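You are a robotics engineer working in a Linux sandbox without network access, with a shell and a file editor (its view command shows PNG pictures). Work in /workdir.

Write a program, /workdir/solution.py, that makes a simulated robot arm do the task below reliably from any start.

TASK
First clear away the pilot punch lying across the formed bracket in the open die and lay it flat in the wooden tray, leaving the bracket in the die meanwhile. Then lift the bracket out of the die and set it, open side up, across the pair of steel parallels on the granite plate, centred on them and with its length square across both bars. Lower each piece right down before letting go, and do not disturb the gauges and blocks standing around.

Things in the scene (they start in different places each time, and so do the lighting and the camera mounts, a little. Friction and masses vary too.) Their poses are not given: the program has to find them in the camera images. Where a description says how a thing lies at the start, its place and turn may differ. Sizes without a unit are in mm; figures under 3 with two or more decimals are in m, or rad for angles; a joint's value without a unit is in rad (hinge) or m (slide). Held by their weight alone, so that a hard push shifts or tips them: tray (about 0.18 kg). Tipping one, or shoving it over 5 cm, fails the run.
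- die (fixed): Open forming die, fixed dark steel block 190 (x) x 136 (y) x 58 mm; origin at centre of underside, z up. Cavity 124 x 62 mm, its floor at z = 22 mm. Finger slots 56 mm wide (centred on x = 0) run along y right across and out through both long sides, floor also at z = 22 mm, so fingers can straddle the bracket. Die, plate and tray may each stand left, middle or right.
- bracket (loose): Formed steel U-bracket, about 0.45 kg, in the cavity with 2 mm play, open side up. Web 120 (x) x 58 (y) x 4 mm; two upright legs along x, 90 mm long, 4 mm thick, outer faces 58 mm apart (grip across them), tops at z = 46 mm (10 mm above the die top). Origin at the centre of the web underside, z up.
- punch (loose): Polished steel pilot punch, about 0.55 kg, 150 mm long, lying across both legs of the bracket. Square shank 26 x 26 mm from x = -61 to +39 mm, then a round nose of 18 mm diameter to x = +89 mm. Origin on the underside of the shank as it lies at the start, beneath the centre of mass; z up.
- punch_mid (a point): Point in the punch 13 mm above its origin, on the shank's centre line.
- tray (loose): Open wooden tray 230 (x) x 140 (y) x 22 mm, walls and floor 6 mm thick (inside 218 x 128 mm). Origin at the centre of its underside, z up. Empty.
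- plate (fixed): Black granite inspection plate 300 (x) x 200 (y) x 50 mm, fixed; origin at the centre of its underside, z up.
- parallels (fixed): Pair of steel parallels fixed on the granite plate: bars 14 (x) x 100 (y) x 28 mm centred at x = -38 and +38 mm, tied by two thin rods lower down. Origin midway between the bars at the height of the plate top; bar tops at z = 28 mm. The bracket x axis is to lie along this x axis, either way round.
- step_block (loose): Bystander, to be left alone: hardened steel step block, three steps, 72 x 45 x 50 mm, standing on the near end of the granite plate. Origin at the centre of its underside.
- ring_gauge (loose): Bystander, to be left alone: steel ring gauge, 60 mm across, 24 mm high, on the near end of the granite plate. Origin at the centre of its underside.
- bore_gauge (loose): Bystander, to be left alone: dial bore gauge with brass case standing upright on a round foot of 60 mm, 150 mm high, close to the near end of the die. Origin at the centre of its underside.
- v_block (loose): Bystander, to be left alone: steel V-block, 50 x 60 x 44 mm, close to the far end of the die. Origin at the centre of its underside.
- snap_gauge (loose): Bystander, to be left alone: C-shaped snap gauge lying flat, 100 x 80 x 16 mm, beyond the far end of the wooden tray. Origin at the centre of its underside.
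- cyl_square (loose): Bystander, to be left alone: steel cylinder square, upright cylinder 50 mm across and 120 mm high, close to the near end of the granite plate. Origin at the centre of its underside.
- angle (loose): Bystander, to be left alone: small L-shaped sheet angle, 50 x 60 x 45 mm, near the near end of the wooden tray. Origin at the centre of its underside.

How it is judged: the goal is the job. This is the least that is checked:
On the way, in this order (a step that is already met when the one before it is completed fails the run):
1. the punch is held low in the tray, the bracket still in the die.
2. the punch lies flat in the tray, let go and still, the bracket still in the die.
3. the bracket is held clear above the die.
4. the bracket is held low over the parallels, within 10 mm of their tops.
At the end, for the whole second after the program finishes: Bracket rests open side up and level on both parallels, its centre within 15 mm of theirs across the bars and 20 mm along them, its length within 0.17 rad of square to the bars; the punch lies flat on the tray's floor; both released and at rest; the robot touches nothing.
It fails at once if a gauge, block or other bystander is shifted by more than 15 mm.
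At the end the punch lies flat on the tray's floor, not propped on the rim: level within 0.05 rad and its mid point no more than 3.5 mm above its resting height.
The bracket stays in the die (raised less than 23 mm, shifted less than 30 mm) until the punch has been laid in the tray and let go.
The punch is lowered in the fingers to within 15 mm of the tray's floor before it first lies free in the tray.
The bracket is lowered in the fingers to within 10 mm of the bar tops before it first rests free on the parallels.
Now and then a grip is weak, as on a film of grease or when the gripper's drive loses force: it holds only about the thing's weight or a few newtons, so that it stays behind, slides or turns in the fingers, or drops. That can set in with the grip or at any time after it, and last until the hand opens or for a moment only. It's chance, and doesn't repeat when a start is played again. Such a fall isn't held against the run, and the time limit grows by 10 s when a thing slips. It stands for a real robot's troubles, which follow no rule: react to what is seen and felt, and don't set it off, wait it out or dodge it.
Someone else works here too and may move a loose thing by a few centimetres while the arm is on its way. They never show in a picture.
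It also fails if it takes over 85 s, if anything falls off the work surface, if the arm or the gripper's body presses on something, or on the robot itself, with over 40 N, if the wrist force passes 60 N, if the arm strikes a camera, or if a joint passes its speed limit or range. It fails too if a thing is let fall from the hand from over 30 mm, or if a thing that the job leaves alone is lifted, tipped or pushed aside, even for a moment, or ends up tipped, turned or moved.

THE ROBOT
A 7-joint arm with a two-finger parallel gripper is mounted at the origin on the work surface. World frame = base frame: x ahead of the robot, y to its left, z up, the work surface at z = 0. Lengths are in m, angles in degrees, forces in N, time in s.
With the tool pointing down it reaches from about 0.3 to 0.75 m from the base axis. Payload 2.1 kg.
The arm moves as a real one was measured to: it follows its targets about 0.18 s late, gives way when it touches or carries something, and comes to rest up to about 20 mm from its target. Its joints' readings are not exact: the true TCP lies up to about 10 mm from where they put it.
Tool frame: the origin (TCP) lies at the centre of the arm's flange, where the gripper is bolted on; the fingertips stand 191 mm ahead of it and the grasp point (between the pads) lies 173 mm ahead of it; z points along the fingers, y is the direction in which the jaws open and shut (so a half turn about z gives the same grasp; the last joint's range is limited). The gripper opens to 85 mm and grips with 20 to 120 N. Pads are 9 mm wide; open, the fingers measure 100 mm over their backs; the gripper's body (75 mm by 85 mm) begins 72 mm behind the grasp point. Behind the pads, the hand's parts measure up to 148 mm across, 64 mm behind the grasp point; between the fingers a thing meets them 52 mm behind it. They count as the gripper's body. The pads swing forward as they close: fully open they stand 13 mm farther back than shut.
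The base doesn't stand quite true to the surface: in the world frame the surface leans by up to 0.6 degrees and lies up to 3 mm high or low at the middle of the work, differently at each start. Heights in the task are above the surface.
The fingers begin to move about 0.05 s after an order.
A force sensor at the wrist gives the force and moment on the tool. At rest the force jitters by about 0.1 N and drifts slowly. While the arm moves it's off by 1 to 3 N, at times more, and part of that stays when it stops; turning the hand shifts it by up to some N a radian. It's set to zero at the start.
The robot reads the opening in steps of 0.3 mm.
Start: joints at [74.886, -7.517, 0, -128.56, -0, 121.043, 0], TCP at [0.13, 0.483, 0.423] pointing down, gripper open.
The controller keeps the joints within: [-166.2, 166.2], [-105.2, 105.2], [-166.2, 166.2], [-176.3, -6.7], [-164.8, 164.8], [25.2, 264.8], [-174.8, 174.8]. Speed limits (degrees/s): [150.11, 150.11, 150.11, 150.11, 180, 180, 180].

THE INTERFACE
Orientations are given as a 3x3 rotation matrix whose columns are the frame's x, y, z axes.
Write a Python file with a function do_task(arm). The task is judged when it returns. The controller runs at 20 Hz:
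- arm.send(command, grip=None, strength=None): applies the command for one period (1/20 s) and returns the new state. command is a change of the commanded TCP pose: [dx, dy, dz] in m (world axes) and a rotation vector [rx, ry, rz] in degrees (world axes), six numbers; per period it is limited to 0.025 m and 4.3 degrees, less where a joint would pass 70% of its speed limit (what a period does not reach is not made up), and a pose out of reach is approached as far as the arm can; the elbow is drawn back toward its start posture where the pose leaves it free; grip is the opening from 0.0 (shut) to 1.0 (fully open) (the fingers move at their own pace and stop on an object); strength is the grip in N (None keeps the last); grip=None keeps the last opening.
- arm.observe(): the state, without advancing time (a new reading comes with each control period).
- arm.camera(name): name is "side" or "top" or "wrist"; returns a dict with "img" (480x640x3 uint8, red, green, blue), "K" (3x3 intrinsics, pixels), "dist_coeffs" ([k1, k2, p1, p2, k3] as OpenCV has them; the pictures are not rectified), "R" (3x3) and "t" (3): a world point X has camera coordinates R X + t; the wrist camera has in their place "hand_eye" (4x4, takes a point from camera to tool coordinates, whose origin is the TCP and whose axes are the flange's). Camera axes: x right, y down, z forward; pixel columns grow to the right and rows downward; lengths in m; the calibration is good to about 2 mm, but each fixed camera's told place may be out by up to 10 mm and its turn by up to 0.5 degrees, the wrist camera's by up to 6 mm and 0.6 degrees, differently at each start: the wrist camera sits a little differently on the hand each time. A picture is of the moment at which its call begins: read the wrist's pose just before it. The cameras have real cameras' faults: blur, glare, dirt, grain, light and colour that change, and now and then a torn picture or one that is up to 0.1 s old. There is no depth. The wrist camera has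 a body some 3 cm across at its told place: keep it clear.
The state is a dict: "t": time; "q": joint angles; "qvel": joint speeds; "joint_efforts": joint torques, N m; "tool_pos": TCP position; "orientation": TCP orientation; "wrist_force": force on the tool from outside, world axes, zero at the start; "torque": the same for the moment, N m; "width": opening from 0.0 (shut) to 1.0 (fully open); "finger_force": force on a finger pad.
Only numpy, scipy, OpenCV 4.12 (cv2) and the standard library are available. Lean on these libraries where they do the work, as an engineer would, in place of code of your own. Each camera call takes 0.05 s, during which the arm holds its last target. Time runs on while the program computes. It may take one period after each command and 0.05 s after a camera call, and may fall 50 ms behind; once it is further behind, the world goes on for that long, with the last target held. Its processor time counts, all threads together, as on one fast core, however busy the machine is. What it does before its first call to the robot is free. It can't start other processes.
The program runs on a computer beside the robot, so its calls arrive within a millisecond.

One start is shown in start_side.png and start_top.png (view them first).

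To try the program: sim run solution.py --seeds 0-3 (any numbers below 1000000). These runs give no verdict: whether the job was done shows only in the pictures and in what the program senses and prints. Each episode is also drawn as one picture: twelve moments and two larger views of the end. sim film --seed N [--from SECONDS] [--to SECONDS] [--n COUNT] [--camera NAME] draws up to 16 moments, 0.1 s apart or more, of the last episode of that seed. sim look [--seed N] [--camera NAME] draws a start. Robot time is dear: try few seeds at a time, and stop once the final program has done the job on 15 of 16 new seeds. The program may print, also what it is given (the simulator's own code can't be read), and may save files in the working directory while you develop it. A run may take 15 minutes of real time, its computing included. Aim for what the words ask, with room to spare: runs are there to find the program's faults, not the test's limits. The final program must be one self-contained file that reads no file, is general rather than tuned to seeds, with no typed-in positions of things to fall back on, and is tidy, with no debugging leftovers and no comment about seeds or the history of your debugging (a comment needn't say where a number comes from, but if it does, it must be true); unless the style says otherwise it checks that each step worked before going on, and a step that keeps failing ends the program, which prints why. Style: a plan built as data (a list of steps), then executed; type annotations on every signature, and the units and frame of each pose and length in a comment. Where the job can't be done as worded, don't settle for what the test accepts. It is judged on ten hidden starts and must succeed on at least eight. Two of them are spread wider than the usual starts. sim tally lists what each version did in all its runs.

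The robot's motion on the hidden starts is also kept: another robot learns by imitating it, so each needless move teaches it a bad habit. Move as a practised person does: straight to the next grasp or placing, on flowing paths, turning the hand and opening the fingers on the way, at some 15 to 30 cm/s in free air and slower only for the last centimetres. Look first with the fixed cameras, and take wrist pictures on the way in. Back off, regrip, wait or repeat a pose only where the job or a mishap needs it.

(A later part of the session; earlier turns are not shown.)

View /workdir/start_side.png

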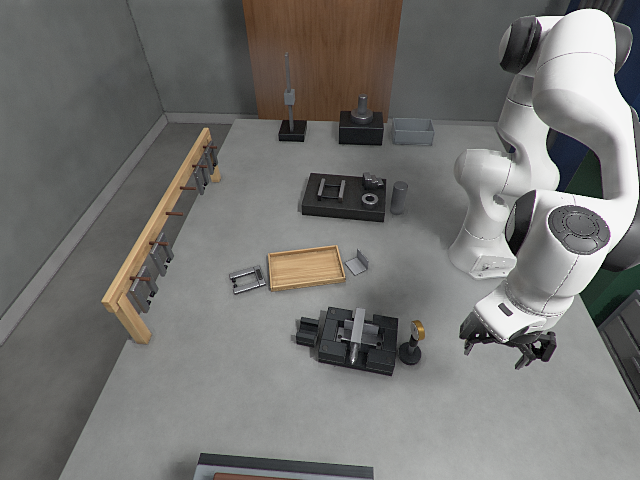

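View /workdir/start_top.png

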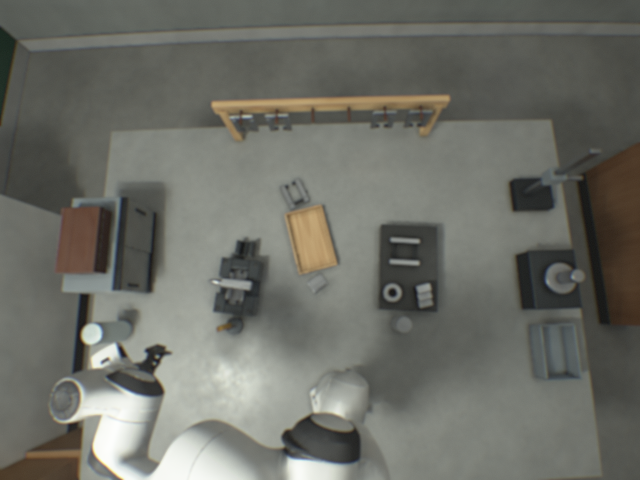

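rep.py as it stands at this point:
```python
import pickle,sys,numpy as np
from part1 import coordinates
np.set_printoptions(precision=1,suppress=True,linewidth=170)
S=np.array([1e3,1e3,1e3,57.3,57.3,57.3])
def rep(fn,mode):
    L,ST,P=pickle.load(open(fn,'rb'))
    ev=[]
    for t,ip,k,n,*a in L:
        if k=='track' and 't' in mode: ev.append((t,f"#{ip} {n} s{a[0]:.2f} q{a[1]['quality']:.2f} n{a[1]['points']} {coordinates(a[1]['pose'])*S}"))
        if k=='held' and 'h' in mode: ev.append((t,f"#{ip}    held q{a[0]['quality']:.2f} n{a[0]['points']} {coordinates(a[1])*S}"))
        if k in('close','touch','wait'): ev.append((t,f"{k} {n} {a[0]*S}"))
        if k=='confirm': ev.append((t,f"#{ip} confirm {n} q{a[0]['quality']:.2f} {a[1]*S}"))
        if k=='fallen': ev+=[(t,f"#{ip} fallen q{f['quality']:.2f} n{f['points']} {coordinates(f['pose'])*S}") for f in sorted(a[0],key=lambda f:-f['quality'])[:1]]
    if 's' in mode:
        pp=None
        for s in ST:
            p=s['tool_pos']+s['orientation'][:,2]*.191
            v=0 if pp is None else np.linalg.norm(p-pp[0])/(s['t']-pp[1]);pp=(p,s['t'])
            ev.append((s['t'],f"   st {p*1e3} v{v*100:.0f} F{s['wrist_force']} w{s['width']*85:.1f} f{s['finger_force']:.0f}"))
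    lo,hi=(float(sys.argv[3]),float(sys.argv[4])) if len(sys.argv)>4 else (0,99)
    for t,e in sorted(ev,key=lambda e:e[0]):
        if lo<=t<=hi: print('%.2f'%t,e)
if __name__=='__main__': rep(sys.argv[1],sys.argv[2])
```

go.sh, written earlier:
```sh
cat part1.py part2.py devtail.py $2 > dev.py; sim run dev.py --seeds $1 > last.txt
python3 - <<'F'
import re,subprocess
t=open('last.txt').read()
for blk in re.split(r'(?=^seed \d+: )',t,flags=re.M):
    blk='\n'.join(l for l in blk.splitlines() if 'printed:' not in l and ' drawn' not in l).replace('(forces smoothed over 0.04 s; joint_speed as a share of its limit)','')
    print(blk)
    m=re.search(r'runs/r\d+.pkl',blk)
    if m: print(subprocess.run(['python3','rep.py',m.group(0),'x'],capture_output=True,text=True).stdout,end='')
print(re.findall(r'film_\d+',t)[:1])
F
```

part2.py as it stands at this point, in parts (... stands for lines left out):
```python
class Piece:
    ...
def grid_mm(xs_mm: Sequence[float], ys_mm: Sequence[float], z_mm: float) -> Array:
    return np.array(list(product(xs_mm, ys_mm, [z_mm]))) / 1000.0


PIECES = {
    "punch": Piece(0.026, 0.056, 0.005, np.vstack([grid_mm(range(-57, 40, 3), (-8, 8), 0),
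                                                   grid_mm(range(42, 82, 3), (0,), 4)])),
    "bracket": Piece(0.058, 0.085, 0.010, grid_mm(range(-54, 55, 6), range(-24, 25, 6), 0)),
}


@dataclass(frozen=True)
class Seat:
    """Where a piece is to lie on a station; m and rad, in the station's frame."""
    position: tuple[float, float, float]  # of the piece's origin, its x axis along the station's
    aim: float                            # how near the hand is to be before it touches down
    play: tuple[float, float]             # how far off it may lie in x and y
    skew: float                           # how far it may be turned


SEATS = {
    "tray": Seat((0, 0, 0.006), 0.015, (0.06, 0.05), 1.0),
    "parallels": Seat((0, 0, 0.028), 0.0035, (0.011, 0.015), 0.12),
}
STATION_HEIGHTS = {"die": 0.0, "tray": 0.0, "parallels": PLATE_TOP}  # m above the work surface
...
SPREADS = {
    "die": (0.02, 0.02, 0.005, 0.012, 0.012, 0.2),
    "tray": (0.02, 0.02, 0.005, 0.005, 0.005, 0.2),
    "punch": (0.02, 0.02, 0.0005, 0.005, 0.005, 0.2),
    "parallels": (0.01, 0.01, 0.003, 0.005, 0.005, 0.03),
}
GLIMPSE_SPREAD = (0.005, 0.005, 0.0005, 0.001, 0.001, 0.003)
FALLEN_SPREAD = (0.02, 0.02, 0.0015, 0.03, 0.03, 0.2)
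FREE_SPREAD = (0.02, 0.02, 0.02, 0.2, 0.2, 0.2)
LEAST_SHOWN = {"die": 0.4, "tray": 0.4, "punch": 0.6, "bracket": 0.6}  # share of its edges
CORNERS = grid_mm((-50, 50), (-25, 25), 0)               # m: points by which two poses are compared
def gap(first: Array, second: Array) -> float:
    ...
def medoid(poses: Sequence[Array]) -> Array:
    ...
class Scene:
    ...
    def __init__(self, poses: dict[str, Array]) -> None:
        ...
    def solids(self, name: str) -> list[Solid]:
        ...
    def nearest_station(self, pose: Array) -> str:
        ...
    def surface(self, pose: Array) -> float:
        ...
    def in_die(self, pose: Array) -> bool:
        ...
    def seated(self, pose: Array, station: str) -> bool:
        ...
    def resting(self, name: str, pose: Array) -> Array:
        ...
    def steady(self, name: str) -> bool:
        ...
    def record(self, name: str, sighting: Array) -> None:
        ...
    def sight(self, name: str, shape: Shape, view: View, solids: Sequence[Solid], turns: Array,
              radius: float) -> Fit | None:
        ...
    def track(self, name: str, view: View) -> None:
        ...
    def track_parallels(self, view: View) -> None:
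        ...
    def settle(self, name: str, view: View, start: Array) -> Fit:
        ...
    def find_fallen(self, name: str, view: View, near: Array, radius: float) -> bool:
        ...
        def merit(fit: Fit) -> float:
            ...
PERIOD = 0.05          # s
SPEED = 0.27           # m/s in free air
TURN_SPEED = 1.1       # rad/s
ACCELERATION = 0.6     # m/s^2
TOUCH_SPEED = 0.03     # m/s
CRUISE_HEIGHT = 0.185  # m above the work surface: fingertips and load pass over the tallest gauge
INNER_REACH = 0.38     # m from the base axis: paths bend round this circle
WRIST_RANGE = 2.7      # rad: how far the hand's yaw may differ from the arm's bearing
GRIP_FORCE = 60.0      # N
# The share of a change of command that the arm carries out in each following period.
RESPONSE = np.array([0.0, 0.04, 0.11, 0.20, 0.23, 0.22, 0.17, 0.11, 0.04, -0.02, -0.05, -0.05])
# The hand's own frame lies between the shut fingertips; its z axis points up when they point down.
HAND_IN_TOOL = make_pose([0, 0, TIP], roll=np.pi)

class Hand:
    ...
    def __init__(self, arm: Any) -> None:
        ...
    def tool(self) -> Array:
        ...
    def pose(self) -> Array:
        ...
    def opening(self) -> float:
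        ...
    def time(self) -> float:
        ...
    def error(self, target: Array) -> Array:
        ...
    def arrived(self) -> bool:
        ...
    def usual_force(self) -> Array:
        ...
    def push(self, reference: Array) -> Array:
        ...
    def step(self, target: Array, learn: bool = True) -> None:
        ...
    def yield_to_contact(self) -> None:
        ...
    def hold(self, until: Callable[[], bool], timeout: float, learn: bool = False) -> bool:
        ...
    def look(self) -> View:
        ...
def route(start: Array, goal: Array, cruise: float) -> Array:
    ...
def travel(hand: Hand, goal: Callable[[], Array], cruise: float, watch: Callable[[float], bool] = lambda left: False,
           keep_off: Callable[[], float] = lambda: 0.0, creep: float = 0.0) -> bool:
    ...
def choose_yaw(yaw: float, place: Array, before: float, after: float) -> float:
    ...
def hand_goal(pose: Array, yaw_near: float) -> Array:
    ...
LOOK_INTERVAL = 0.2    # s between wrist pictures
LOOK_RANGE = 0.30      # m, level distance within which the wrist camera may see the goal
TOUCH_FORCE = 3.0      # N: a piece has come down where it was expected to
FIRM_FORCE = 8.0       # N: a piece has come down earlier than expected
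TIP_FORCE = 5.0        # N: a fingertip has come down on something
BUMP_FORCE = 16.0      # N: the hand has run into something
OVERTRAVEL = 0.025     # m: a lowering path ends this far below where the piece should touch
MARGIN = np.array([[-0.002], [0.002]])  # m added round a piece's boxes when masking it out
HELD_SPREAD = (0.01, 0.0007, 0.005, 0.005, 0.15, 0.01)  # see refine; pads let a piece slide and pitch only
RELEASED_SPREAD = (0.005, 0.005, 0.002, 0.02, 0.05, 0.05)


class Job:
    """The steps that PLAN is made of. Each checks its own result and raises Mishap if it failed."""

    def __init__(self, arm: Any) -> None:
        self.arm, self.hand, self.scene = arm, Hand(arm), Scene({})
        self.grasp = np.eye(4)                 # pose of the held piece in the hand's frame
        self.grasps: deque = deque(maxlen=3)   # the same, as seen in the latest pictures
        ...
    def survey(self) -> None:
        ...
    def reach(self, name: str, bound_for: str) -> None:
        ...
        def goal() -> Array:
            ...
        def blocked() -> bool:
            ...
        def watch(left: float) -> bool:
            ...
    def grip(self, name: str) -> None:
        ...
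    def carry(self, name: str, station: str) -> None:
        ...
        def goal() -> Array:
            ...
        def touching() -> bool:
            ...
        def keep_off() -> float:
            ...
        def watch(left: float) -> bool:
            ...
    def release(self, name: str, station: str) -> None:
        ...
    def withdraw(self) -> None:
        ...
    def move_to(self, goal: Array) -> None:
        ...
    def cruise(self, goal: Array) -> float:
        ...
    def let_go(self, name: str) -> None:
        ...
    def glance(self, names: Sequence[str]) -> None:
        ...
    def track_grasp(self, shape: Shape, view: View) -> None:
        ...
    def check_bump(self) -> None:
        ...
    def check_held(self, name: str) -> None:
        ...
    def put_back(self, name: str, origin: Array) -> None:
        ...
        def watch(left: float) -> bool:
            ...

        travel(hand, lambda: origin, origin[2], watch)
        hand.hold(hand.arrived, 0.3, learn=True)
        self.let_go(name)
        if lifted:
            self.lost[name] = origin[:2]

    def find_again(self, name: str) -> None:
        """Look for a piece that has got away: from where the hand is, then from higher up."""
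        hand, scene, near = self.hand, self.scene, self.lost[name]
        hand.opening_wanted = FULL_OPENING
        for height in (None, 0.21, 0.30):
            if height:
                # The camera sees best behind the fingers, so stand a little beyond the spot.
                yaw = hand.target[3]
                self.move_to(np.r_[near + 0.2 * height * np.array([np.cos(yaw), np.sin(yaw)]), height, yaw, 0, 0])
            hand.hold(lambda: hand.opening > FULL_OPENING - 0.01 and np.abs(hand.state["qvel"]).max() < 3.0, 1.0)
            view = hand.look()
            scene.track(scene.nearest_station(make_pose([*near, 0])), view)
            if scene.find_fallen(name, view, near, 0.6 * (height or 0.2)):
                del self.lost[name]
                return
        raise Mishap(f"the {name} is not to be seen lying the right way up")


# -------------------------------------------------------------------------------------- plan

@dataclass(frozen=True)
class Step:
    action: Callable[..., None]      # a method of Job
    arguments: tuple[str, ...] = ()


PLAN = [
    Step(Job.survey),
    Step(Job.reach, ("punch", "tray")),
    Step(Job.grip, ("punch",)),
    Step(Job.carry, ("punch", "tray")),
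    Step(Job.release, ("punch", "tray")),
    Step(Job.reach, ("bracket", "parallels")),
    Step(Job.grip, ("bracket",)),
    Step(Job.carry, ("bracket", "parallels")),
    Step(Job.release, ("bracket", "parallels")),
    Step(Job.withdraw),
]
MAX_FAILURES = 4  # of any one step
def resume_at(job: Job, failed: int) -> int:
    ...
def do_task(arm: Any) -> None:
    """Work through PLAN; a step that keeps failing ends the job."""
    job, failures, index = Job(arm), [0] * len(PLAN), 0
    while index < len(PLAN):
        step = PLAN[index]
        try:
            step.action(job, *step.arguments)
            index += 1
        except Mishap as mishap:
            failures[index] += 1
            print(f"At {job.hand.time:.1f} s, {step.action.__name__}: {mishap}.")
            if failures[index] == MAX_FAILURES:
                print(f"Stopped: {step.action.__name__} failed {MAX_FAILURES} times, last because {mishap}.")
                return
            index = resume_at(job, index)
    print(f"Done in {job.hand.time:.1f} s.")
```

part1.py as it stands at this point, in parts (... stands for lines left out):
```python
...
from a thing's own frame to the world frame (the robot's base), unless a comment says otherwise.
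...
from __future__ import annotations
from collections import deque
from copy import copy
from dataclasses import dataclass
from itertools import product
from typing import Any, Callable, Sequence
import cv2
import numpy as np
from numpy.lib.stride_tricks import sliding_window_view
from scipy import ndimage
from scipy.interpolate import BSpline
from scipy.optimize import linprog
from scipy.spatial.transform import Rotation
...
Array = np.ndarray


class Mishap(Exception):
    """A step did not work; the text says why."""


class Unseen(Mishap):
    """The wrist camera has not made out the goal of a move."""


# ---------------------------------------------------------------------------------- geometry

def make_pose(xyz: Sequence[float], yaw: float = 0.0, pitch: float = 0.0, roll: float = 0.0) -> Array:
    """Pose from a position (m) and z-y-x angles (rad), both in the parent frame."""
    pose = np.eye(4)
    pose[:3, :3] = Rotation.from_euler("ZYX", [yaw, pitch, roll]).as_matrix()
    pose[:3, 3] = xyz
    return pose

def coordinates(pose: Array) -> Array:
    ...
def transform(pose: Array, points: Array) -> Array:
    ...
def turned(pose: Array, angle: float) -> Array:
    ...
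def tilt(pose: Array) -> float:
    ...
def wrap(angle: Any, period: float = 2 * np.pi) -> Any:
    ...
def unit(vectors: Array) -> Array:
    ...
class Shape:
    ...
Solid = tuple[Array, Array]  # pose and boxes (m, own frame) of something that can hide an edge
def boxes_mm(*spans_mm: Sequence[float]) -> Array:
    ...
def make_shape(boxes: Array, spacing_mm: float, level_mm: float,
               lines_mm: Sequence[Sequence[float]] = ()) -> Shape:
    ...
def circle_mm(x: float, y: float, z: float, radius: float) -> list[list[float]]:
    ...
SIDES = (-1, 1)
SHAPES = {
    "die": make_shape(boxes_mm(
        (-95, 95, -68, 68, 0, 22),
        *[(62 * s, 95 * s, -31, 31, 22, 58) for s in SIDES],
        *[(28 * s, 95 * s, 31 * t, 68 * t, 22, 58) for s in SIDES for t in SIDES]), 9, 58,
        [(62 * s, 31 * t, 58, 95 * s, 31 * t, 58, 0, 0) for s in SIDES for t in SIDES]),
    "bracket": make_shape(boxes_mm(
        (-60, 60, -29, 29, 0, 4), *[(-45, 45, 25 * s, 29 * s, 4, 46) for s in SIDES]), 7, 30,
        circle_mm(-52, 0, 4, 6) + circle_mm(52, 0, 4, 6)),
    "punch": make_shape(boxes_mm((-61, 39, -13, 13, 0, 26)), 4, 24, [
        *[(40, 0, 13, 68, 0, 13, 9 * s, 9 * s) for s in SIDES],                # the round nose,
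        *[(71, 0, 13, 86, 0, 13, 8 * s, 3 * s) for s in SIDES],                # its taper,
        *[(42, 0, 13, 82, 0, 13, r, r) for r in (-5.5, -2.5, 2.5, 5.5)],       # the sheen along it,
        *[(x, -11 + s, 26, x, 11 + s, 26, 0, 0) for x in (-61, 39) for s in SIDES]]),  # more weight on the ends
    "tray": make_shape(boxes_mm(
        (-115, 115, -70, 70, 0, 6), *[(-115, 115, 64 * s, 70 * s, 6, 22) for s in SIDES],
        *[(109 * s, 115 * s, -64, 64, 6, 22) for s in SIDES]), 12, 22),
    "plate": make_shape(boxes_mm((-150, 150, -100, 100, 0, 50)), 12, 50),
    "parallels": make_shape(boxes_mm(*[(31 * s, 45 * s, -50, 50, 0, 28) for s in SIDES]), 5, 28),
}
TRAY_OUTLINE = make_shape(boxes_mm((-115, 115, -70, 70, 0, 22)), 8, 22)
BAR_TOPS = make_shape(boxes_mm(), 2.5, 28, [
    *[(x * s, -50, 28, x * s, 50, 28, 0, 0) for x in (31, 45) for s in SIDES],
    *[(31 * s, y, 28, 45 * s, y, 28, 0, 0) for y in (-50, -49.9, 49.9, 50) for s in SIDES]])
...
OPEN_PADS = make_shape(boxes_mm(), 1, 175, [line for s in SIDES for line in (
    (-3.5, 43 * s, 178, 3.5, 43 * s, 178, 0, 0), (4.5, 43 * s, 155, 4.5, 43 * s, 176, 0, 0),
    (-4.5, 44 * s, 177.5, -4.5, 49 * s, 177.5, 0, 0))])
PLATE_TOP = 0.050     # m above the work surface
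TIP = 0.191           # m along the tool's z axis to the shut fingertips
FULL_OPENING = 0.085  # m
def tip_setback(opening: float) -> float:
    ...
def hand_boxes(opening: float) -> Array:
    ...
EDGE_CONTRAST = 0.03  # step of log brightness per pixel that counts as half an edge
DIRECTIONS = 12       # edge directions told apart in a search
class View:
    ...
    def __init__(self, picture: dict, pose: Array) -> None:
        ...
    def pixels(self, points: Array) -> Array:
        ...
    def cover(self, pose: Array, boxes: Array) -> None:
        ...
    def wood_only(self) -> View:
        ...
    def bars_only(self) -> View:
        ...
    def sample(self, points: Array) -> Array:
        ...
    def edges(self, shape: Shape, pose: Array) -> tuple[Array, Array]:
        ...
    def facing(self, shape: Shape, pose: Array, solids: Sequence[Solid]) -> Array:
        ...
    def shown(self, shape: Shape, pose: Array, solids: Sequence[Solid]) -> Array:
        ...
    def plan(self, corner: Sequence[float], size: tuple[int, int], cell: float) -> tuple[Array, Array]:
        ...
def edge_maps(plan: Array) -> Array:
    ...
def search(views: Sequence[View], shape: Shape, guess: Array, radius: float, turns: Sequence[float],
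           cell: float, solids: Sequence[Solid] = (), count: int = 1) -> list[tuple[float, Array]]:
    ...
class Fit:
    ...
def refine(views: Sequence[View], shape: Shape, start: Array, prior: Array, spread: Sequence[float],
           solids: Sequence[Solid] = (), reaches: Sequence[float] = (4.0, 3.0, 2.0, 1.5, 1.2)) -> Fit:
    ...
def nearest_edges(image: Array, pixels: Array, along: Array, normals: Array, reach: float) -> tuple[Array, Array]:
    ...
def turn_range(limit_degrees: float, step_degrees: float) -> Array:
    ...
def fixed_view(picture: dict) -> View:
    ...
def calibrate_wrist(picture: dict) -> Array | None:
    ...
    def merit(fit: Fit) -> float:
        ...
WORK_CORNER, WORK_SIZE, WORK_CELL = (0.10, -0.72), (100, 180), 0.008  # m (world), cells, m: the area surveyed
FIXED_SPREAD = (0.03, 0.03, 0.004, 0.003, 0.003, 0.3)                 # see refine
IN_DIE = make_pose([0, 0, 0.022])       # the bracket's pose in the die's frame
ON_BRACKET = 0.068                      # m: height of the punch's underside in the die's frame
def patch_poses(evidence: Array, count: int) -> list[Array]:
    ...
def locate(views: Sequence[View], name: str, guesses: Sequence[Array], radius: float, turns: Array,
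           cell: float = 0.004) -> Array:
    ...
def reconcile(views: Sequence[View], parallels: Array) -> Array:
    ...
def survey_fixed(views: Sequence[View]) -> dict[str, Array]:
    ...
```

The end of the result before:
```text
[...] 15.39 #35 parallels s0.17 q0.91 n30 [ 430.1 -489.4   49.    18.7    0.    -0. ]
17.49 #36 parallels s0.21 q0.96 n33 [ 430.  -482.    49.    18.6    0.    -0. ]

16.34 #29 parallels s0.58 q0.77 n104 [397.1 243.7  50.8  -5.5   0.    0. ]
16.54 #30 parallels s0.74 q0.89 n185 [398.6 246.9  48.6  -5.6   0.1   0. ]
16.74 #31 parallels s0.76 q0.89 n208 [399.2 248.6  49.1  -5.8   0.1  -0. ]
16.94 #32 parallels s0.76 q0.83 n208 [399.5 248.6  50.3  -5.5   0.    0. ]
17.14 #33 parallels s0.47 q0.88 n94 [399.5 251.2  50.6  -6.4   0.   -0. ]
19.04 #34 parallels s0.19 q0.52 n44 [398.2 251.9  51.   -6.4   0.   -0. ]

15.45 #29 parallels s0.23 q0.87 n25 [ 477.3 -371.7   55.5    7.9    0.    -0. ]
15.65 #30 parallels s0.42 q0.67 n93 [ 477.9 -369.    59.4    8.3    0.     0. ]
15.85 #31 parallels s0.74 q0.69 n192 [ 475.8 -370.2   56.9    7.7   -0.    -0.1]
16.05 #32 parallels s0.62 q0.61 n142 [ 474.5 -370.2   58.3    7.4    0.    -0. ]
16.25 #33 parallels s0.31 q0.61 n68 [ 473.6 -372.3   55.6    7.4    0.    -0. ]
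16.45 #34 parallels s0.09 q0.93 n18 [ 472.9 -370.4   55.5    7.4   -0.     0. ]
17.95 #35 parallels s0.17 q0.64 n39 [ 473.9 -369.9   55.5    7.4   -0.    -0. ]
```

```bash
cd /workdir && cat > spd.py <<'E'
import pickle,sys,numpy as np,cv2
fs=sys.argv[1:]
img=np.full((230*len(fs),1400,3),255,np.uint8)
for k,fn in enumerate(fs):
    L,ST,P=pickle.load(open(fn,'rb'))
    t=np.array([s['t'] for s in ST]);p=np.array([s['tool_pos']+s['orientation'][:,2]*.191 for s in ST])
    v=np.r_[0,np.linalg.norm(np.diff(p,axis=0),axis=1)/np.diff(t)];w=np.array([s['width'] for s in ST])
    y0=230*k+220
    for s in range(23): cv2.line(img,(s*60,y0),(s*60,y0-210),(225,225,225))
    for a in (0,.15,.3): cv2.line(img,(0,int(y0-a*600)),(1400,int(y0-a*600)),(200,200,200))
    for a,c in((v*600,(0,0,220)),(p[:,2]*600,(200,0,0)),(w*100,(0,160,0))):
        cv2.polylines(img,[np.c_[t*60,y0-a].astype(np.int32)],False,c,1,cv2.LINE_AA)
cv2.imwrite('m0.png',img)
E
python3 spd.py $(grep -o 'runs/r[0-9]*.pkl' last.txt)
```

View /workdir/m0.png

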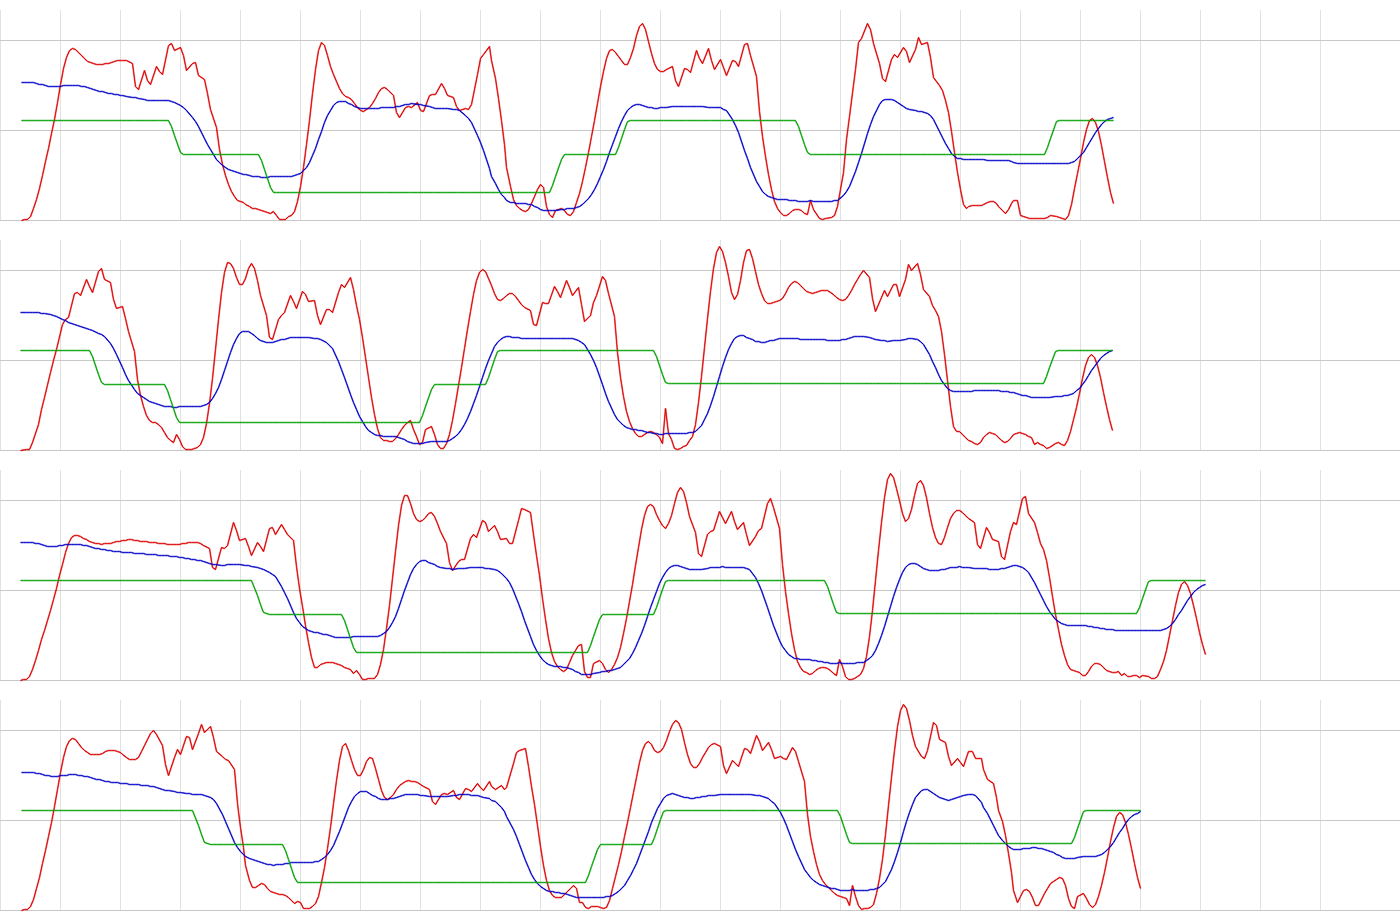

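```bash
cd /workdir && sed -i 's/Seat((0, 0, 0.028), 0.0035,/Seat((0, 0, 0.028), 0.005,/' part2.py && cat > fault2.py <<'E'
def FAULT(s,g,f):
    if not _ST: return g,f
    st=_ST[-1]; D=s.__dict__; w=st['width']*85
    kind='p' if w<40 else 'b'
    if st['finger_force']>40 and kind not in D:
        D.setdefault('t0'+kind,st['t'])
        rs=np.random.RandomState(int(abs(_PIC[0][2]['t'][0])*1e6)%100000+(kind=='b'))
        if st['t']-D['t0'+kind]>rs.uniform(0.1,1.2): D[kind]=st['t']; D['weak']=rs.uniform(0,20); print('FAULT',kind,round(st['t'],2),D['weak'])
    if 'weak' in D and g>0.3: del D['weak']
    return g,D.get('weak',f)
E
bash go.sh 28-29 fault2.py; bash go.sh 30-32 fault.py
```

```text

seed 28: ran (22.09 s, 0.09 s of it while the program computed)
  peaks : {'wrist_N': 12.12, 'joint_speed': 0.41}
    FAULT p 6.24 9.725283375547049
    FAULT b 15.29 19.25466187290824
    Done in 20.8 s.
    /workdir/runs/r21990990.pkl
5.24 close punch [-1.7  0.4 -1.4  0.   0.1 -0.1]
9.69 touch punch [-3.5 -0.4 -0.4  0.1  0.2  0.2]
9.89 #19 confirm punch q0.50 [ 5.2 -0.7  5.   0.7 -1.1 -0.9]
14.04 close bracket [ 0.1  0.8 -2.8  0.1 -0.  -0.1]
19.54 touch bracket [-3.4  1.1  1.2  0.1  0.9  0.4]
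19.74 #35 confirm bracket q0.73 [ 3.8 -2.5 29.1 -0.9 -1.  -0.2]
seed 29: ran (19.75 s, 0.1 s of it while the program computed)
  peaks : {'wrist_N': 11.2, 'joint_speed': 0.41}
    FAULT p 4.9 1.9953195988095507
    FAULT b 13.9 9.157915579431442
    Done in 18.4 s.
    /workdir/runs/r21990715.pkl
2 run
4.30 close punch [-4.6 -0.2  2.8  0.2  0.6  0.2]
8.80 touch punch [-0.4 -0.   0.9  0.2  0.2 -0. ]
9.00 #20 confirm punch q0.69 [ 3.3  0.5  5.8  0.2 -2.2 -0.3]
12.55 close bracket [-3.3  1.2 -3.4  0.1 -0.1 -0. ]
17.20 touch bracket [ 1.8 -1.6  1.1 -0.8  0.2 -0. ]
17.40 #35 confirm bracket q0.64 [-0.8  1.2 34.3  0.7 -0.2 -1.1]
['film_96']

seed 30: ran (31.47 s, 1.47 s of it while the program computed)
  peaks : {'wrist_N': 9.77, 'joint_speed': 0.43}
    FAULT p 5.25 [0.493 0.077 0.376]
    At 5.6 s, carry: the punch slipped from the fingers.
    FAULT b 19.68 [ 0.606 -0.061  0.361]
    At 20.1 s, carry: the bracket slipped from the fingers.
    Done in 30.1 s.
    /workdir/runs/r21995877.pkl
3.25 close punch [-3.4 -0.8  1.7  0.1  0.1 -0.1]
6.60 #10 fallen q0.76 n186 [533.6 -32.2  55.2  38.8   1.1  -3. ]
8.53 close punch [-3.1  0.2 -2.7  0.5 -0.2  0. ]
12.13 touch punch [-0.6 -1.3 -1.3 -0.1  0.6 -0.3]
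12.33 #25 confirm punch q0.60 [-0.6  0.   7.3  0.7 -0.5 -0.4]
16.98 close bracket [-4.4 -0.7 -1.3  0.   0.3  0.4]
20.38 #41 fallen q0.48 n146 [ 590.1 -118.3   77.4  175.7    0.4   -0.4]
20.38 #41 fallen q0.55 n153 [ 603.  -136.7    5.4  179.9   18.8    1.3]
22.46 #42 fallen q0.53 n153 [ 602.9 -124.4   80.1  174.7   -0.2    1.3]
22.46 #42 fallen q0.63 n152 [ 591.9 -129.4   64.7   -5.    -0.8   -0.8]
24.40 #43 fallen q0.82 n155 [ 587.6 -125.4   81.1  174.5   -0.1    1.1]
26.70 close bracket [ 2.9  0.1  0.8 -0.3  0.1  0.2]
28.85 touch bracket [-2.7  0.6 -3.6  0.3  0.2  0.1]
29.05 #56 confirm bracket q0.82 [  4.4   1.6  32.7 179.3   0.7   1.4]
seed 31: ran (23.87 s, 5.33 s of it while the program computed)
  peaks : {'wrist_N': 8.16, 'joint_speed': 0.34}
    FAULT p 4.42 [0.479 0.341 0.389]
    At 4.8 s, carry: the punch slipped from the fingers.
    At 9.5 s, reach: the punch is not to be seen lying the right way up.
    At 13.7 s, reach: the punch is not to be seen lying the right way up.
    At 17.9 s, reach: the punch is not to be seen lying the right way up.
    At 21.9 s, reach: the punch is not to be seen lying the right way up.
    Stopped: reach failed 4 times, last because the punch is not to be seen lying the right way up.
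    /workdir/runs/r21994433.pkl
3.12 close punch [-3.2 -1.1  1.9  0.   0.1 -0.1]
5.83 #14 fallen q0.36 n184 [498.7 153.   15.9  64.9  12.8  -2. ]
5.83 #14 fallen q0.41 n182 [464.6 299.9   3.3  -0.1   2.8  -7.5]
7.61 #15 fallen q0.38 n193 [450.7 343.9  63.9  -7.   -0.2   0.6]
7.61 #15 fallen q0.50 n186 [488.7 358.3   5.1 180.   17.7  -5.4]
9.54 #16 fallen q0.48 n156 [635.2 148.6  23.5 -35.1  -0.3   0.3]
9.54 #16 fallen q0.59 n162 [649.7 138.4  37.8 144.3 -20.2   0.8]
9.54 #17 fallen q0.53 n193 [ 570.9  353.    64.  -172.    -4.5   -0.7]
9.54 #17 fallen q0.53 n178 [624.7 155.4  22.6 -37.2  20.6   0.5]
11.78 #18 fallen q0.41 n193 [450.1 344.5  63.1  -7.4  -0.5   0.7]
11.78 #18 fallen q0.45 n191 [ 535.2  357.5    6.7 -178.    17.1   -1.5]
13.68 #19 fallen q0.44 n190 [518.6 345.4  55.2 179.   18.7  -0.7]
13.68 #19 fallen q0.51 n147 [666.9 127.7  33.2 149.5  21.3   1.6]
13.68 #20 fallen q0.45 n190 [518.5 345.5  55.4 179.   18.6  -0.6]
13.68 #20 fallen q0.52 n189 [526.2 356.3  -1.9 177.4  11.4  -1.1]
15.97 #21 fallen q0.40 n193 [450.4 344.2  63.3  -7.3  -0.3   0.7]
15.97 #21 fallen q0.47 n191 [ 536.4  361.6    3.6 -178.    18.2   -7.5]
17.88 #22 fallen q0.45 n170 [658.7 137.5  23.1 151.8   3.2   0.1]
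17.88 #22 fallen q0.52 n178 [637.2 147.1 -13.1 -35.5  16.8  -1.3]
17.88 #23 fallen q0.51 n193 [ 571.4  353.4   63.7 -171.7   -4.5   -0.7]
17.88 #23 fallen q0.53 n189 [526.8 356.6  -4.2 177.4  11.5  -0.9]
20.01 #24 fallen q0.40 n193 [450.4 344.2  63.3  -7.2  -0.2   0.7]
20.01 #24 fallen q0.47 n190 [ 526.2  355.6   10.3 -179.9   20.9   -2.3]
21.93 #25 fallen q0.46 n170 [659.4 137.4  23.1 151.5   2.7   0.5]
21.93 #25 fallen q0.53 n178 [636.1 147.8 -13.7 -35.5  18.9  -1.3]
seed 32: ran (33.92 s, 4.87 s of it while the program computed)
  peaks : {'wrist_N': 9.86, 'joint_speed': 0.32}
    FAULT p 7.9 [ 0.543 -0.37   0.249]
    FAULT b 15.82 [0.538 0.118 0.378]
    At 16.3 s, carry: the bracket slipped from the fingers.
    At 20.2 s, reach: the bracket is not to be seen lying the right way up.
    At 24.2 s, reach: the bracket is not to be seen lying the right way up.
    At 28.1 s, reach: the bracket is not to be seen lying the right way up.
    At 32.1 s, reach: the bracket is not to be seen lying the right way up.
    Stopped: reach failed 4 times, last because the bracket is not to be seen lying the right way up.
    /workdir/runs/r21995906.pkl
3 run
4.40 close punch [-3.6 -1.   3.2  0.1  0.7  0.2]
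8.25 touch punch [ -5.6   2.2 -18.2   1.    0.3  -0. ]
8.50 #26 confirm punch q0.38 [ 4.9 -2.8 24.  -0.1 -1.7 -0.2]
10.40 #27 fallen q0.76 n189 [ 534.8 -375.2   10.1    3.7   -0.    -3.1]
13.77 close bracket [-0.9 -0.8 -3.5  0.5  0.1  0.1]
16.67 #41 fallen q0.42 n146 [462.6 275.3  51.3 115.6  -0.3  -1.5]
16.67 #41 fallen q0.46 n173 [463.7 280.   35.8 119.  -19.   -2.2]
18.35 #42 fallen q0.42 n172 [446.9 285.1  49.4 115.3  -0.2   1.3]
18.35 #42 fallen q0.42 n173 [448.5 286.1  67.6 115.1  -0.6  25.7]
20.23 #43 fallen q0.42 n157 [546.   70.    5.7  28.   -0.1  -1.7]
20.23 #43 fallen q0.48 n154 [465.5 261.1  80.6 115.4   4.9  -3.4]
20.23 #44 fallen q0.39 n158 [462.5 252.9  49.7 115.1   0.1   1.9]
20.23 #44 fallen q0.32 n155 [506.2 144.   73.6  15.6   1.   -2.7]
22.30 #45 fallen q0.41 n173 [448.5 285.3  49.4 117.2  -0.6   0.5]
22.30 #45 fallen q0.49 n173 [445.5 291.   23.3 114.5  -3.9  23.2]
24.19 #46 fallen q0.42 n157 [545.8  69.9   5.8  27.9  -0.   -1.6]
24.19 #46 fallen q0.52 n168 [532.6  58.8  43.9  29.1  -1.5 -26.7]
24.19 #47 fallen q0.32 n154 [472.6 262.2  49.4 114.6   1.1  -1.8]
24.19 #47 fallen q0.32 n174 [517.7 151.1  70.    7.7 -15.5   2.9]
26.23 #48 fallen q0.41 n162 [452.9 272.9  49.4 114.6  -0.2   0.8]
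26.23 #48 fallen q0.46 n154 [456.5 266.2  73.8 114.9   3.1   1.4]
28.12 #49 fallen q0.42 n157 [545.7  69.9   5.7  28.   -0.1  -1.6]
28.12 #49 fallen q0.45 n170 [528.2  71.8  35.6  30.   -3.7  -3.5]
28.12 #50 fallen q0.29 n154 [472.  265.1  65.1 120.8  -1.  -32.8]
28.12 #50 fallen q0.31 n173 [504.  150.   71.3   8.8 -20.5   2.4]
30.19 #51 fallen q0.42 n172 [447.3 284.9  49.6 115.4   0.2   0.8]
30.19 #51 fallen q0.46 n153 [462.1 253.9  75.2 115.    3.5   1.4]
32.08 #52 fallen q0.41 n157 [545.8  70.    5.8  28.1  -0.3  -1.6]
32.08 #52 fallen q0.54 n168 [532.6  59.1  44.5  29.1  -1.2 -26.7]
['film_99']
```

```bash
cd /workdir && ls pics | tail -5; cat pics.py; python3 pics.py runs/r21994433.pkl 14,15,16; cp m0.png m1.png;  python3 pics.py runs/r21995906.pkl 26,41,42,43; python3 rep.py runs/r21990715.pkl s 4.7 5.4
```

View /workdir/m1.png

View /workdir/m0.png

```text
film_99_32.png
look_1.png
look_2.png
look_3.png
look_4.png
import pickle,sys,cv2,numpy as np
from part1 import *
from viz import *
L,ST,P=pickle.load(open(sys.argv[1],'rb'))
for n,s,p in P:
    if p['img'].ndim<3: p['img']=cv2.imdecode(p['img'],1)
h=[calibrate_wrist(p) for n,s,p in P if n=='wrist'][0] if 0 else calibrate_wrist(next(p for n,s,p in P if n=='wrist'))
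ims=[]
for i in map(int,sys.argv[2].split(',')):
    n,s,p=P[i];T=np.eye(4);T[:3,:3]=s['orientation'];T[:3,3]=s['tool_pos']
    im=p['img'].copy()
    if n=='wrist':
      v=View(p,T@(p["hand_eye"] if h is None else h));v.cover(T,hand_boxes(s["width"]*.085))
      for t,ip,k,nm,*a in L:
        if ip!=i: continue
        f=a[1] if k=='track' else a[0] if k in('held','confirm') else max(a[0],key=lambda f:f['quality']) if k=='fallen' and a[0] else None
        if f: draw(im,v,SHAPES[nm],f['pose'],COL[nm])
    cv2.putText(im,f"#{i} {s['t']:.2f}",(5,20),0,.7,(255,255,0),2);ims.append(im)
while len(ims)%3: ims.append(ims[0]*0)
cv2.imwrite('m0.png',np.vstack([np.hstack(ims[i:i+3]) for i in range(0,len(ims),3)])[...,::-1])
4.70    st [623.4 -16.2  75.5] v0 F[-0.1 -0.8 -0.4] w23.4 f62
4.75    st [623.4 -16.2  75.5] v0 F[ 0.1 -0.3 -1.8] w23.4 f62
4.80    st [623.4 -16.2  75.7] v0 F[ 0.3  0.4 -3.5] w23.4 f62
4.85    st [623.3 -16.4  75.8] v0 F[-0.   0.3 -5.3] w23.4 f61
4.90    st [623.2 -16.6  75.9] v1 F[-0.1  0.2 -6.4] w23.4 f61
4.95    st [623.1 -16.9  76.3] v1 F[-0.3 -0.1 -7.3] w23.4 f61
5.00    st [623.4 -17.1  77.6] v3 F[-0.3 -0.  -7.8] w23.4 f61
5.05    st [623.5 -17.1  80.2] v5 F[ 0.1  0.3 -8.4] w23.4 f61
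5.10    st [623.2 -16.8  84.4] v9 F[-0.3  0.2 -8.4] w23.4 f61
5.15    st [622.4 -16.3  90.7] v13 F[ 0.3  0.3 -8.4] w23.4 f61
5.20    st [621.6 -15.7  99.2] v17 F[-0.5  0.1 -8.5] w23.4 f61
5.25    st [620.8 -15.  110. ] v22 F[-0.2  0.5 -9.6] w23.4 f61
5.30    st [620.4 -14.1 122.9] v26 F[-0.8 -0.2 -9.4] w23.4 f61
5.35    st [620.  -12.7 137.2] v29 F[-0.4 -0.5 -7.1] w23.4 f61
5.40    st [619.2 -10.3 151.8] v30 F[ 1.1 -1.  -5.3] w23.4 f61
```

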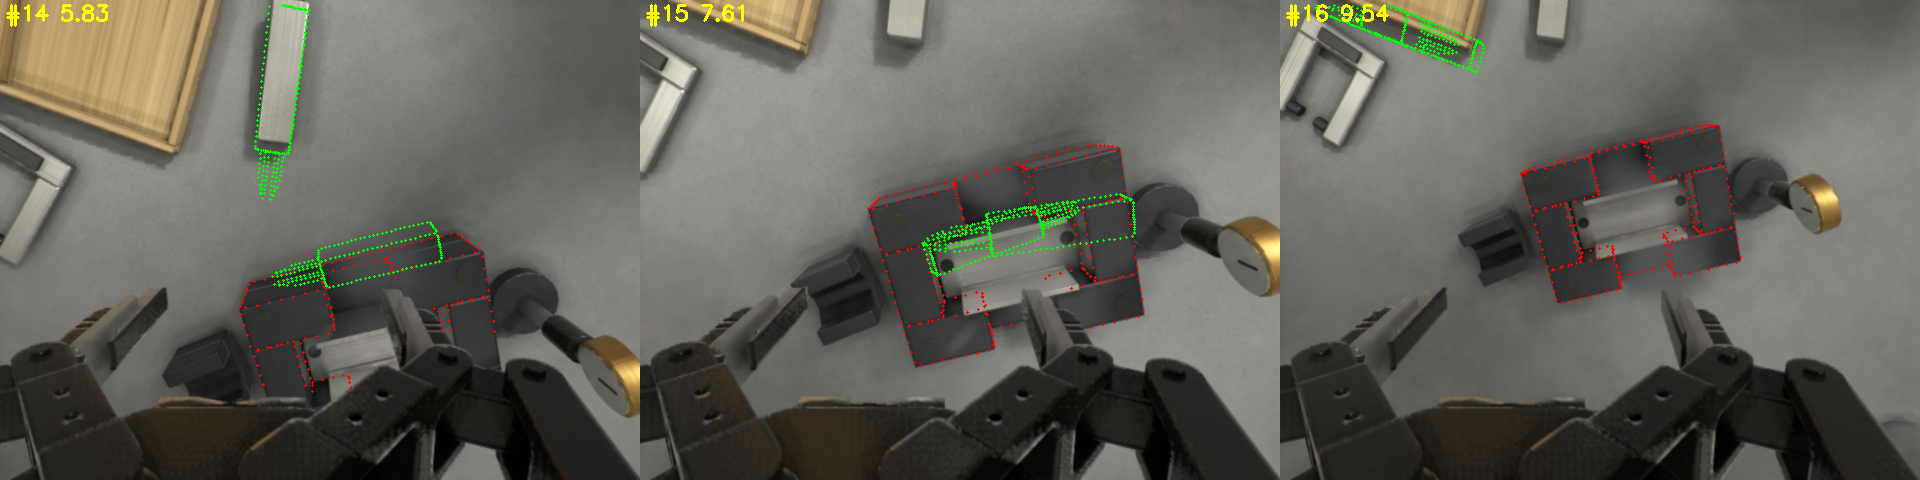

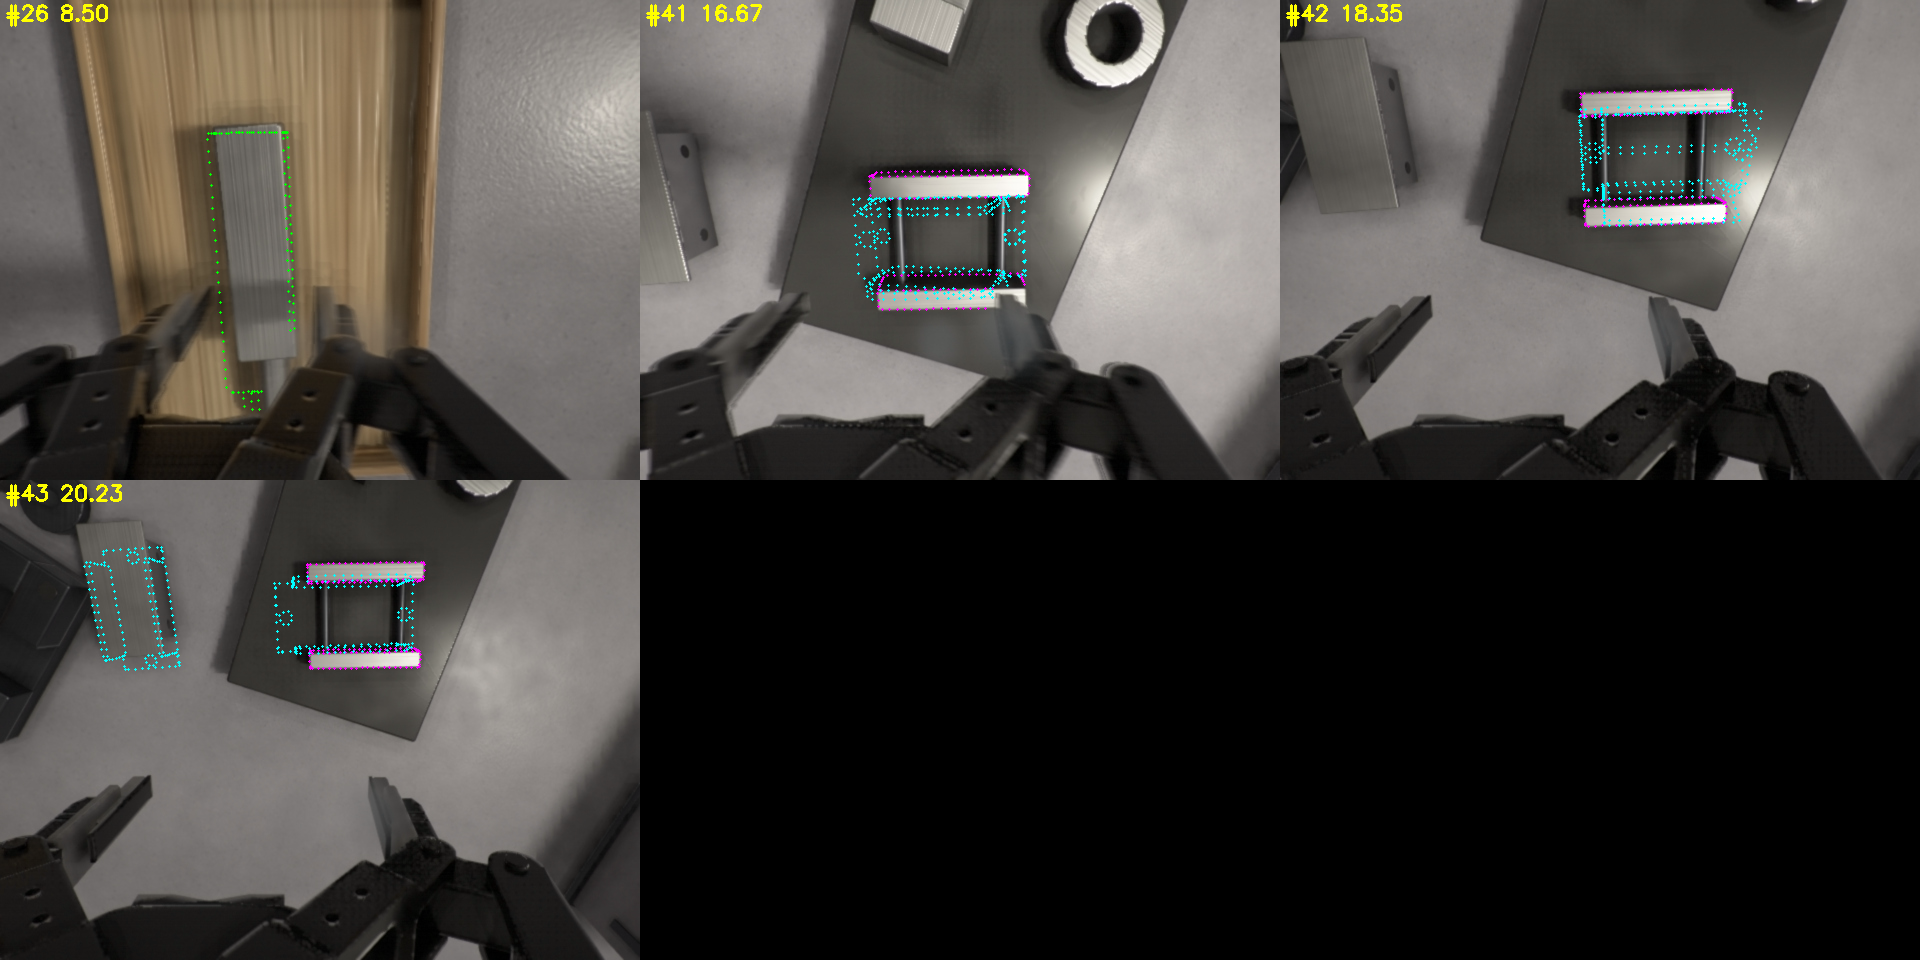

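```bash
cd /workdir && python3 - <<'E'
s=open('part1.py').read()
s=s.replace('''    """The wrist camera has not made out the goal of a move."""
''','''    """The wrist camera has not made out the goal of a move."""


class Hopeless(Mishap):
    """A step has tried all that it can; repeating it would not help."""
''')
open('part1.py','w').write(s)
s=open('part2.py').read()
a=s.index('    def find_again'); b=s.index('# -------------------------------------------------------------------------------------- plan')
s=s[:a]+'''    def find_again(self, name: str) -> None:
        """Look for a piece that has got away: from where the hand is, then from each lookout in turn."""
        hand, scene = self.hand, self.scene
        hand.opening_wanted = FULL_OPENING
        for lookout in (None, *LOOKOUTS):
            near, height = self.lost[name], 0.2
            if lookout:
                yaw, height = hand.target[3], lookout[2]
                heading = make_pose([0, 0, 0], yaw)[:2, :2]
                near = near + heading @ lookout[:2]
                # The camera sees best behind the fingers, so stand a little beyond the spot.
                stand = near + heading @ [0.2 * height, 0]
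                stand = unit(stand) * np.clip(np.linalg.norm(stand), INNER_REACH, OUTER_REACH)
                self.move_to(np.r_[stand, height, yaw, 0, 0])
            hand.hold(lambda: hand.opening > FULL_OPENING - 0.01 and np.abs(hand.state["qvel"]).max() < 3.0, 1.0)
            view = hand.look()
            scene.track(scene.nearest_station(make_pose([*near, 0])), view)
            if scene.find_fallen(name, view, near, 0.6 * height):
                del self.lost[name]
                return
        raise Hopeless(f"the {name} is not to be seen lying the right way up")


'''+s[b:]
s=s.replace('''RELEASED_SPREAD = (0.005, 0.005, 0.002, 0.02, 0.05, 0.05)
''','''RELEASED_SPREAD = (0.005, 0.005, 0.002, 0.02, 0.05, 0.05)
# Where to look for a lost piece: m from where it was lost along the hand's x and y axes, and height (m, world).
LOOKOUTS = ((0, 0, 0.21), (0, 0, 0.30), (-0.14, 0, 0.26), (0, 0.14, 0.26), (0.14, 0, 0.26), (0, -0.14, 0.26))
''')
s=s.replace('''WRIST_RANGE = 2.7 ''','''OUTER_REACH = 0.68     # m from the base axis: as far as the raised hand goes to look
WRIST_RANGE = 2.7 ''')
s=s.replace('''            if failures[index] == MAX_FAILURES:
                print(f"Stopped: {step.action.__name__} failed {MAX_FAILURES} times, last because {mishap}.")
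''','''            if failures[index] == MAX_FAILURES or isinstance(mishap, Hopeless):
                print(f"Stopped: {step.action.__name__} keeps failing, because {mishap}.")
''')
open('part2.py','w').write(s)
E
bash go.sh 31,33,34 fault.py
```

```text

seed 31: ran (39.48 s, 2.98 s of it while the program computed)
  peaks : {'wrist_N': 17.74, 'joint_speed': 0.48}
    FAULT p 4.42 [0.479 0.342 0.389]
    At 4.8 s, carry: the punch slipped from the fingers.
    FAULT b 23.26 [0.516 0.108 0.384]
    At 23.6 s, carry: the bracket slipped from the fingers.
    At 26.8 s, grip: the fingers did not close on the bracket's faces.
    Done in 38.1 s.
    /workdir/runs/r22006201.pkl
3.12 close punch [-3.1 -0.9  1.1 -0.   0.1 -0.1]
5.82 #14 fallen q0.37 n179 [465.2 308.3   4.8  -6.3   0.2  -0.4]
5.82 #14 fallen q0.38 n193 [470.1 300.2   4.5  -8.2 -18.8  -4.5]
7.52 #15 fallen q0.39 n193 [450.7 344.1  63.8  -7.4  -0.5   0.9]
7.52 #15 fallen q0.46 n191 [439.7 351.1  37.2  -1.7  19.3   1.6]
9.43 #16 fallen q0.45 n185 [654.3 160.5  23.1 -40.    0.2   0.5]
9.43 #16 fallen q0.57 n164 [674.  142.2  11.8 135.  -20.4  -3.1]
11.53 #17 fallen q0.72 n194 [481.5 116.9  23.1 -87.2 -21.2   2.3]
13.96 close punch [ 1.3  0.9 -3.4 -0.4 -0.  -0.2]
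17.41 touch punch [-1.1 -1.3 -3.5  0.8  0.5 -0. ]
17.61 #38 confirm punch q0.50 [  1.8   0.5   9.  179.4   0.4  -0.3]
21.01 close bracket [-0.7 -1.8 -3.3 -0.   0.   0.1]
23.91 #48 fallen q0.61 n174 [508.8  10.8  21.6 133.   -8.7  -1.1]
23.91 #48 fallen q0.68 n174 [526.3  12.   10.  133.5  20.   -3.2]
26.18 close bracket [ -3.8   0.1 -11.1   0.1   0.1   0.1]
27.23 #57 fallen q0.25 n156 [502.8   3.4  22.7 129.1  -1.3  20.6]
27.23 #57 fallen q0.41 n136 [505.4  -7.2   8.6 130.9   0.9 -24.2]
29.57 #58 fallen q0.55 n170 [496.6 -14.4  26.9 131.9  -0.8  27.9]
29.57 #58 fallen q0.89 n175 [510.   -3.2  22.2 131.8   1.  -23.4]
31.70 close bracket [-0.5 -0.5 -3.5 -0.1  0.   0.6]
35.50 touch bracket [ -0.4   0.9 -11.3  -0.2  -0.3   0.1]
35.70 #80 confirm bracket q0.39 [   2.6   -1.4   38.8 -179.3    0.3    0.4]
36.85 #81 fallen q0.79 n170 [ 578.3 -279.6   84.3  162.4    1.1   -0.4]
seed 33: ran (28.27 s, 0.68 s of it while the program computed)
  peaks : {'wrist_N': 12.96, 'joint_speed': 0.29}
    FAULT p 5.53 [0.611 0.162 0.38 ]
    At 6.0 s, carry: the punch slipped from the fingers.
    FAULT b 18.58 [ 0.549 -0.133  0.375]
    At 19.0 s, carry: the bracket slipped from the fingers.
    Done in 26.9 s.
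    /workdir/runs/r22004796.pkl
3.17 close punch [-3.  -1.2  2.   0.   0.1 -0.2]
7.03 #18 fallen q0.74 n156 [664.7  97.6   8.5 -34.9   0.2  -0.1]
9.18 close punch [ 2.5 -0.1 -2.6  0.9 -0.1 -0. ]
12.03 touch punch [ 0.7 -0.2 -1.7 -0.2  0.1 -0.2]
12.23 #35 confirm punch q0.81 [-0.8 -0.2  5.7  0.7 -1.3  0.6]
15.58 close bracket [-0.3 -0.4 -3.4 -0.1  0.1  0.1]
20.03 #48 fallen q0.84 n164 [ 563.4 -204.3    1.1  175.7   -0.6    0.1]
22.31 close bracket [-0.3  0.8 -3.   0.3 -0.1  0.4]
25.66 touch bracket [-1.  -1.8 -4.9 -0.1  0.4 -0.3]
25.86 #66 confirm bracket q0.68 [  2.1   2.3  31.4 179.9   0.7  -1. ]
seed 34: ran (27.7 s, 1.25 s of it while the program computed)
  peaks : {'wrist_N': 33.09, 'joint_speed': 0.36}
    FAULT p 7.39 [ 0.463 -0.462  0.262]
    FAULT b 15.44 [0.471 0.183 0.371]
    At 15.8 s, carry: the bracket slipped from the fingers.
    At 19.3 s, reach: the hand met something in its way.
    At 21.6 s, reach: the hand met something in its way.
    At 24.0 s, reach: the hand met something in its way.
    At 26.3 s, reach: the hand met something in its way.
    Stopped: reach keeps failing, because the hand met something in its way.
    /workdir/runs/r22004523.pkl
3 run
4.09 close punch [-2.   1.5  4.  -0.1 -0.3 -0.2]
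7.69 touch punch [ -6.3   2.8 -27.2   0.1  -0.5   0.1]
7.94 #19 confirm punch q0.35 [ 5.1 -5.4 33.8 -0.6 -0.9 -0.2]
9.94 #20 fallen q0.67 n183 [ 450.8 -471.2    3.4   12.9    0.6   -2. ]
13.34 close bracket [ 1.4 -1.5 -3.3  0.3 -0.2 -0.4]
16.84 #33 fallen q0.88 n175 [484.5 248.8  -1.6   8.4  -0.7  -0.2]
19.64 #42 fallen q0.80 n170 [481.  250.4  -2.3   8.6  -0.6   0.5]
22.00 #48 fallen q0.81 n170 [480.9 250.5  -2.1   8.8  -0.7   0.2]
24.35 #54 fallen q0.82 n170 [480.9 250.4  -2.3   8.8  -0.7   0.2]
['film_102']
```

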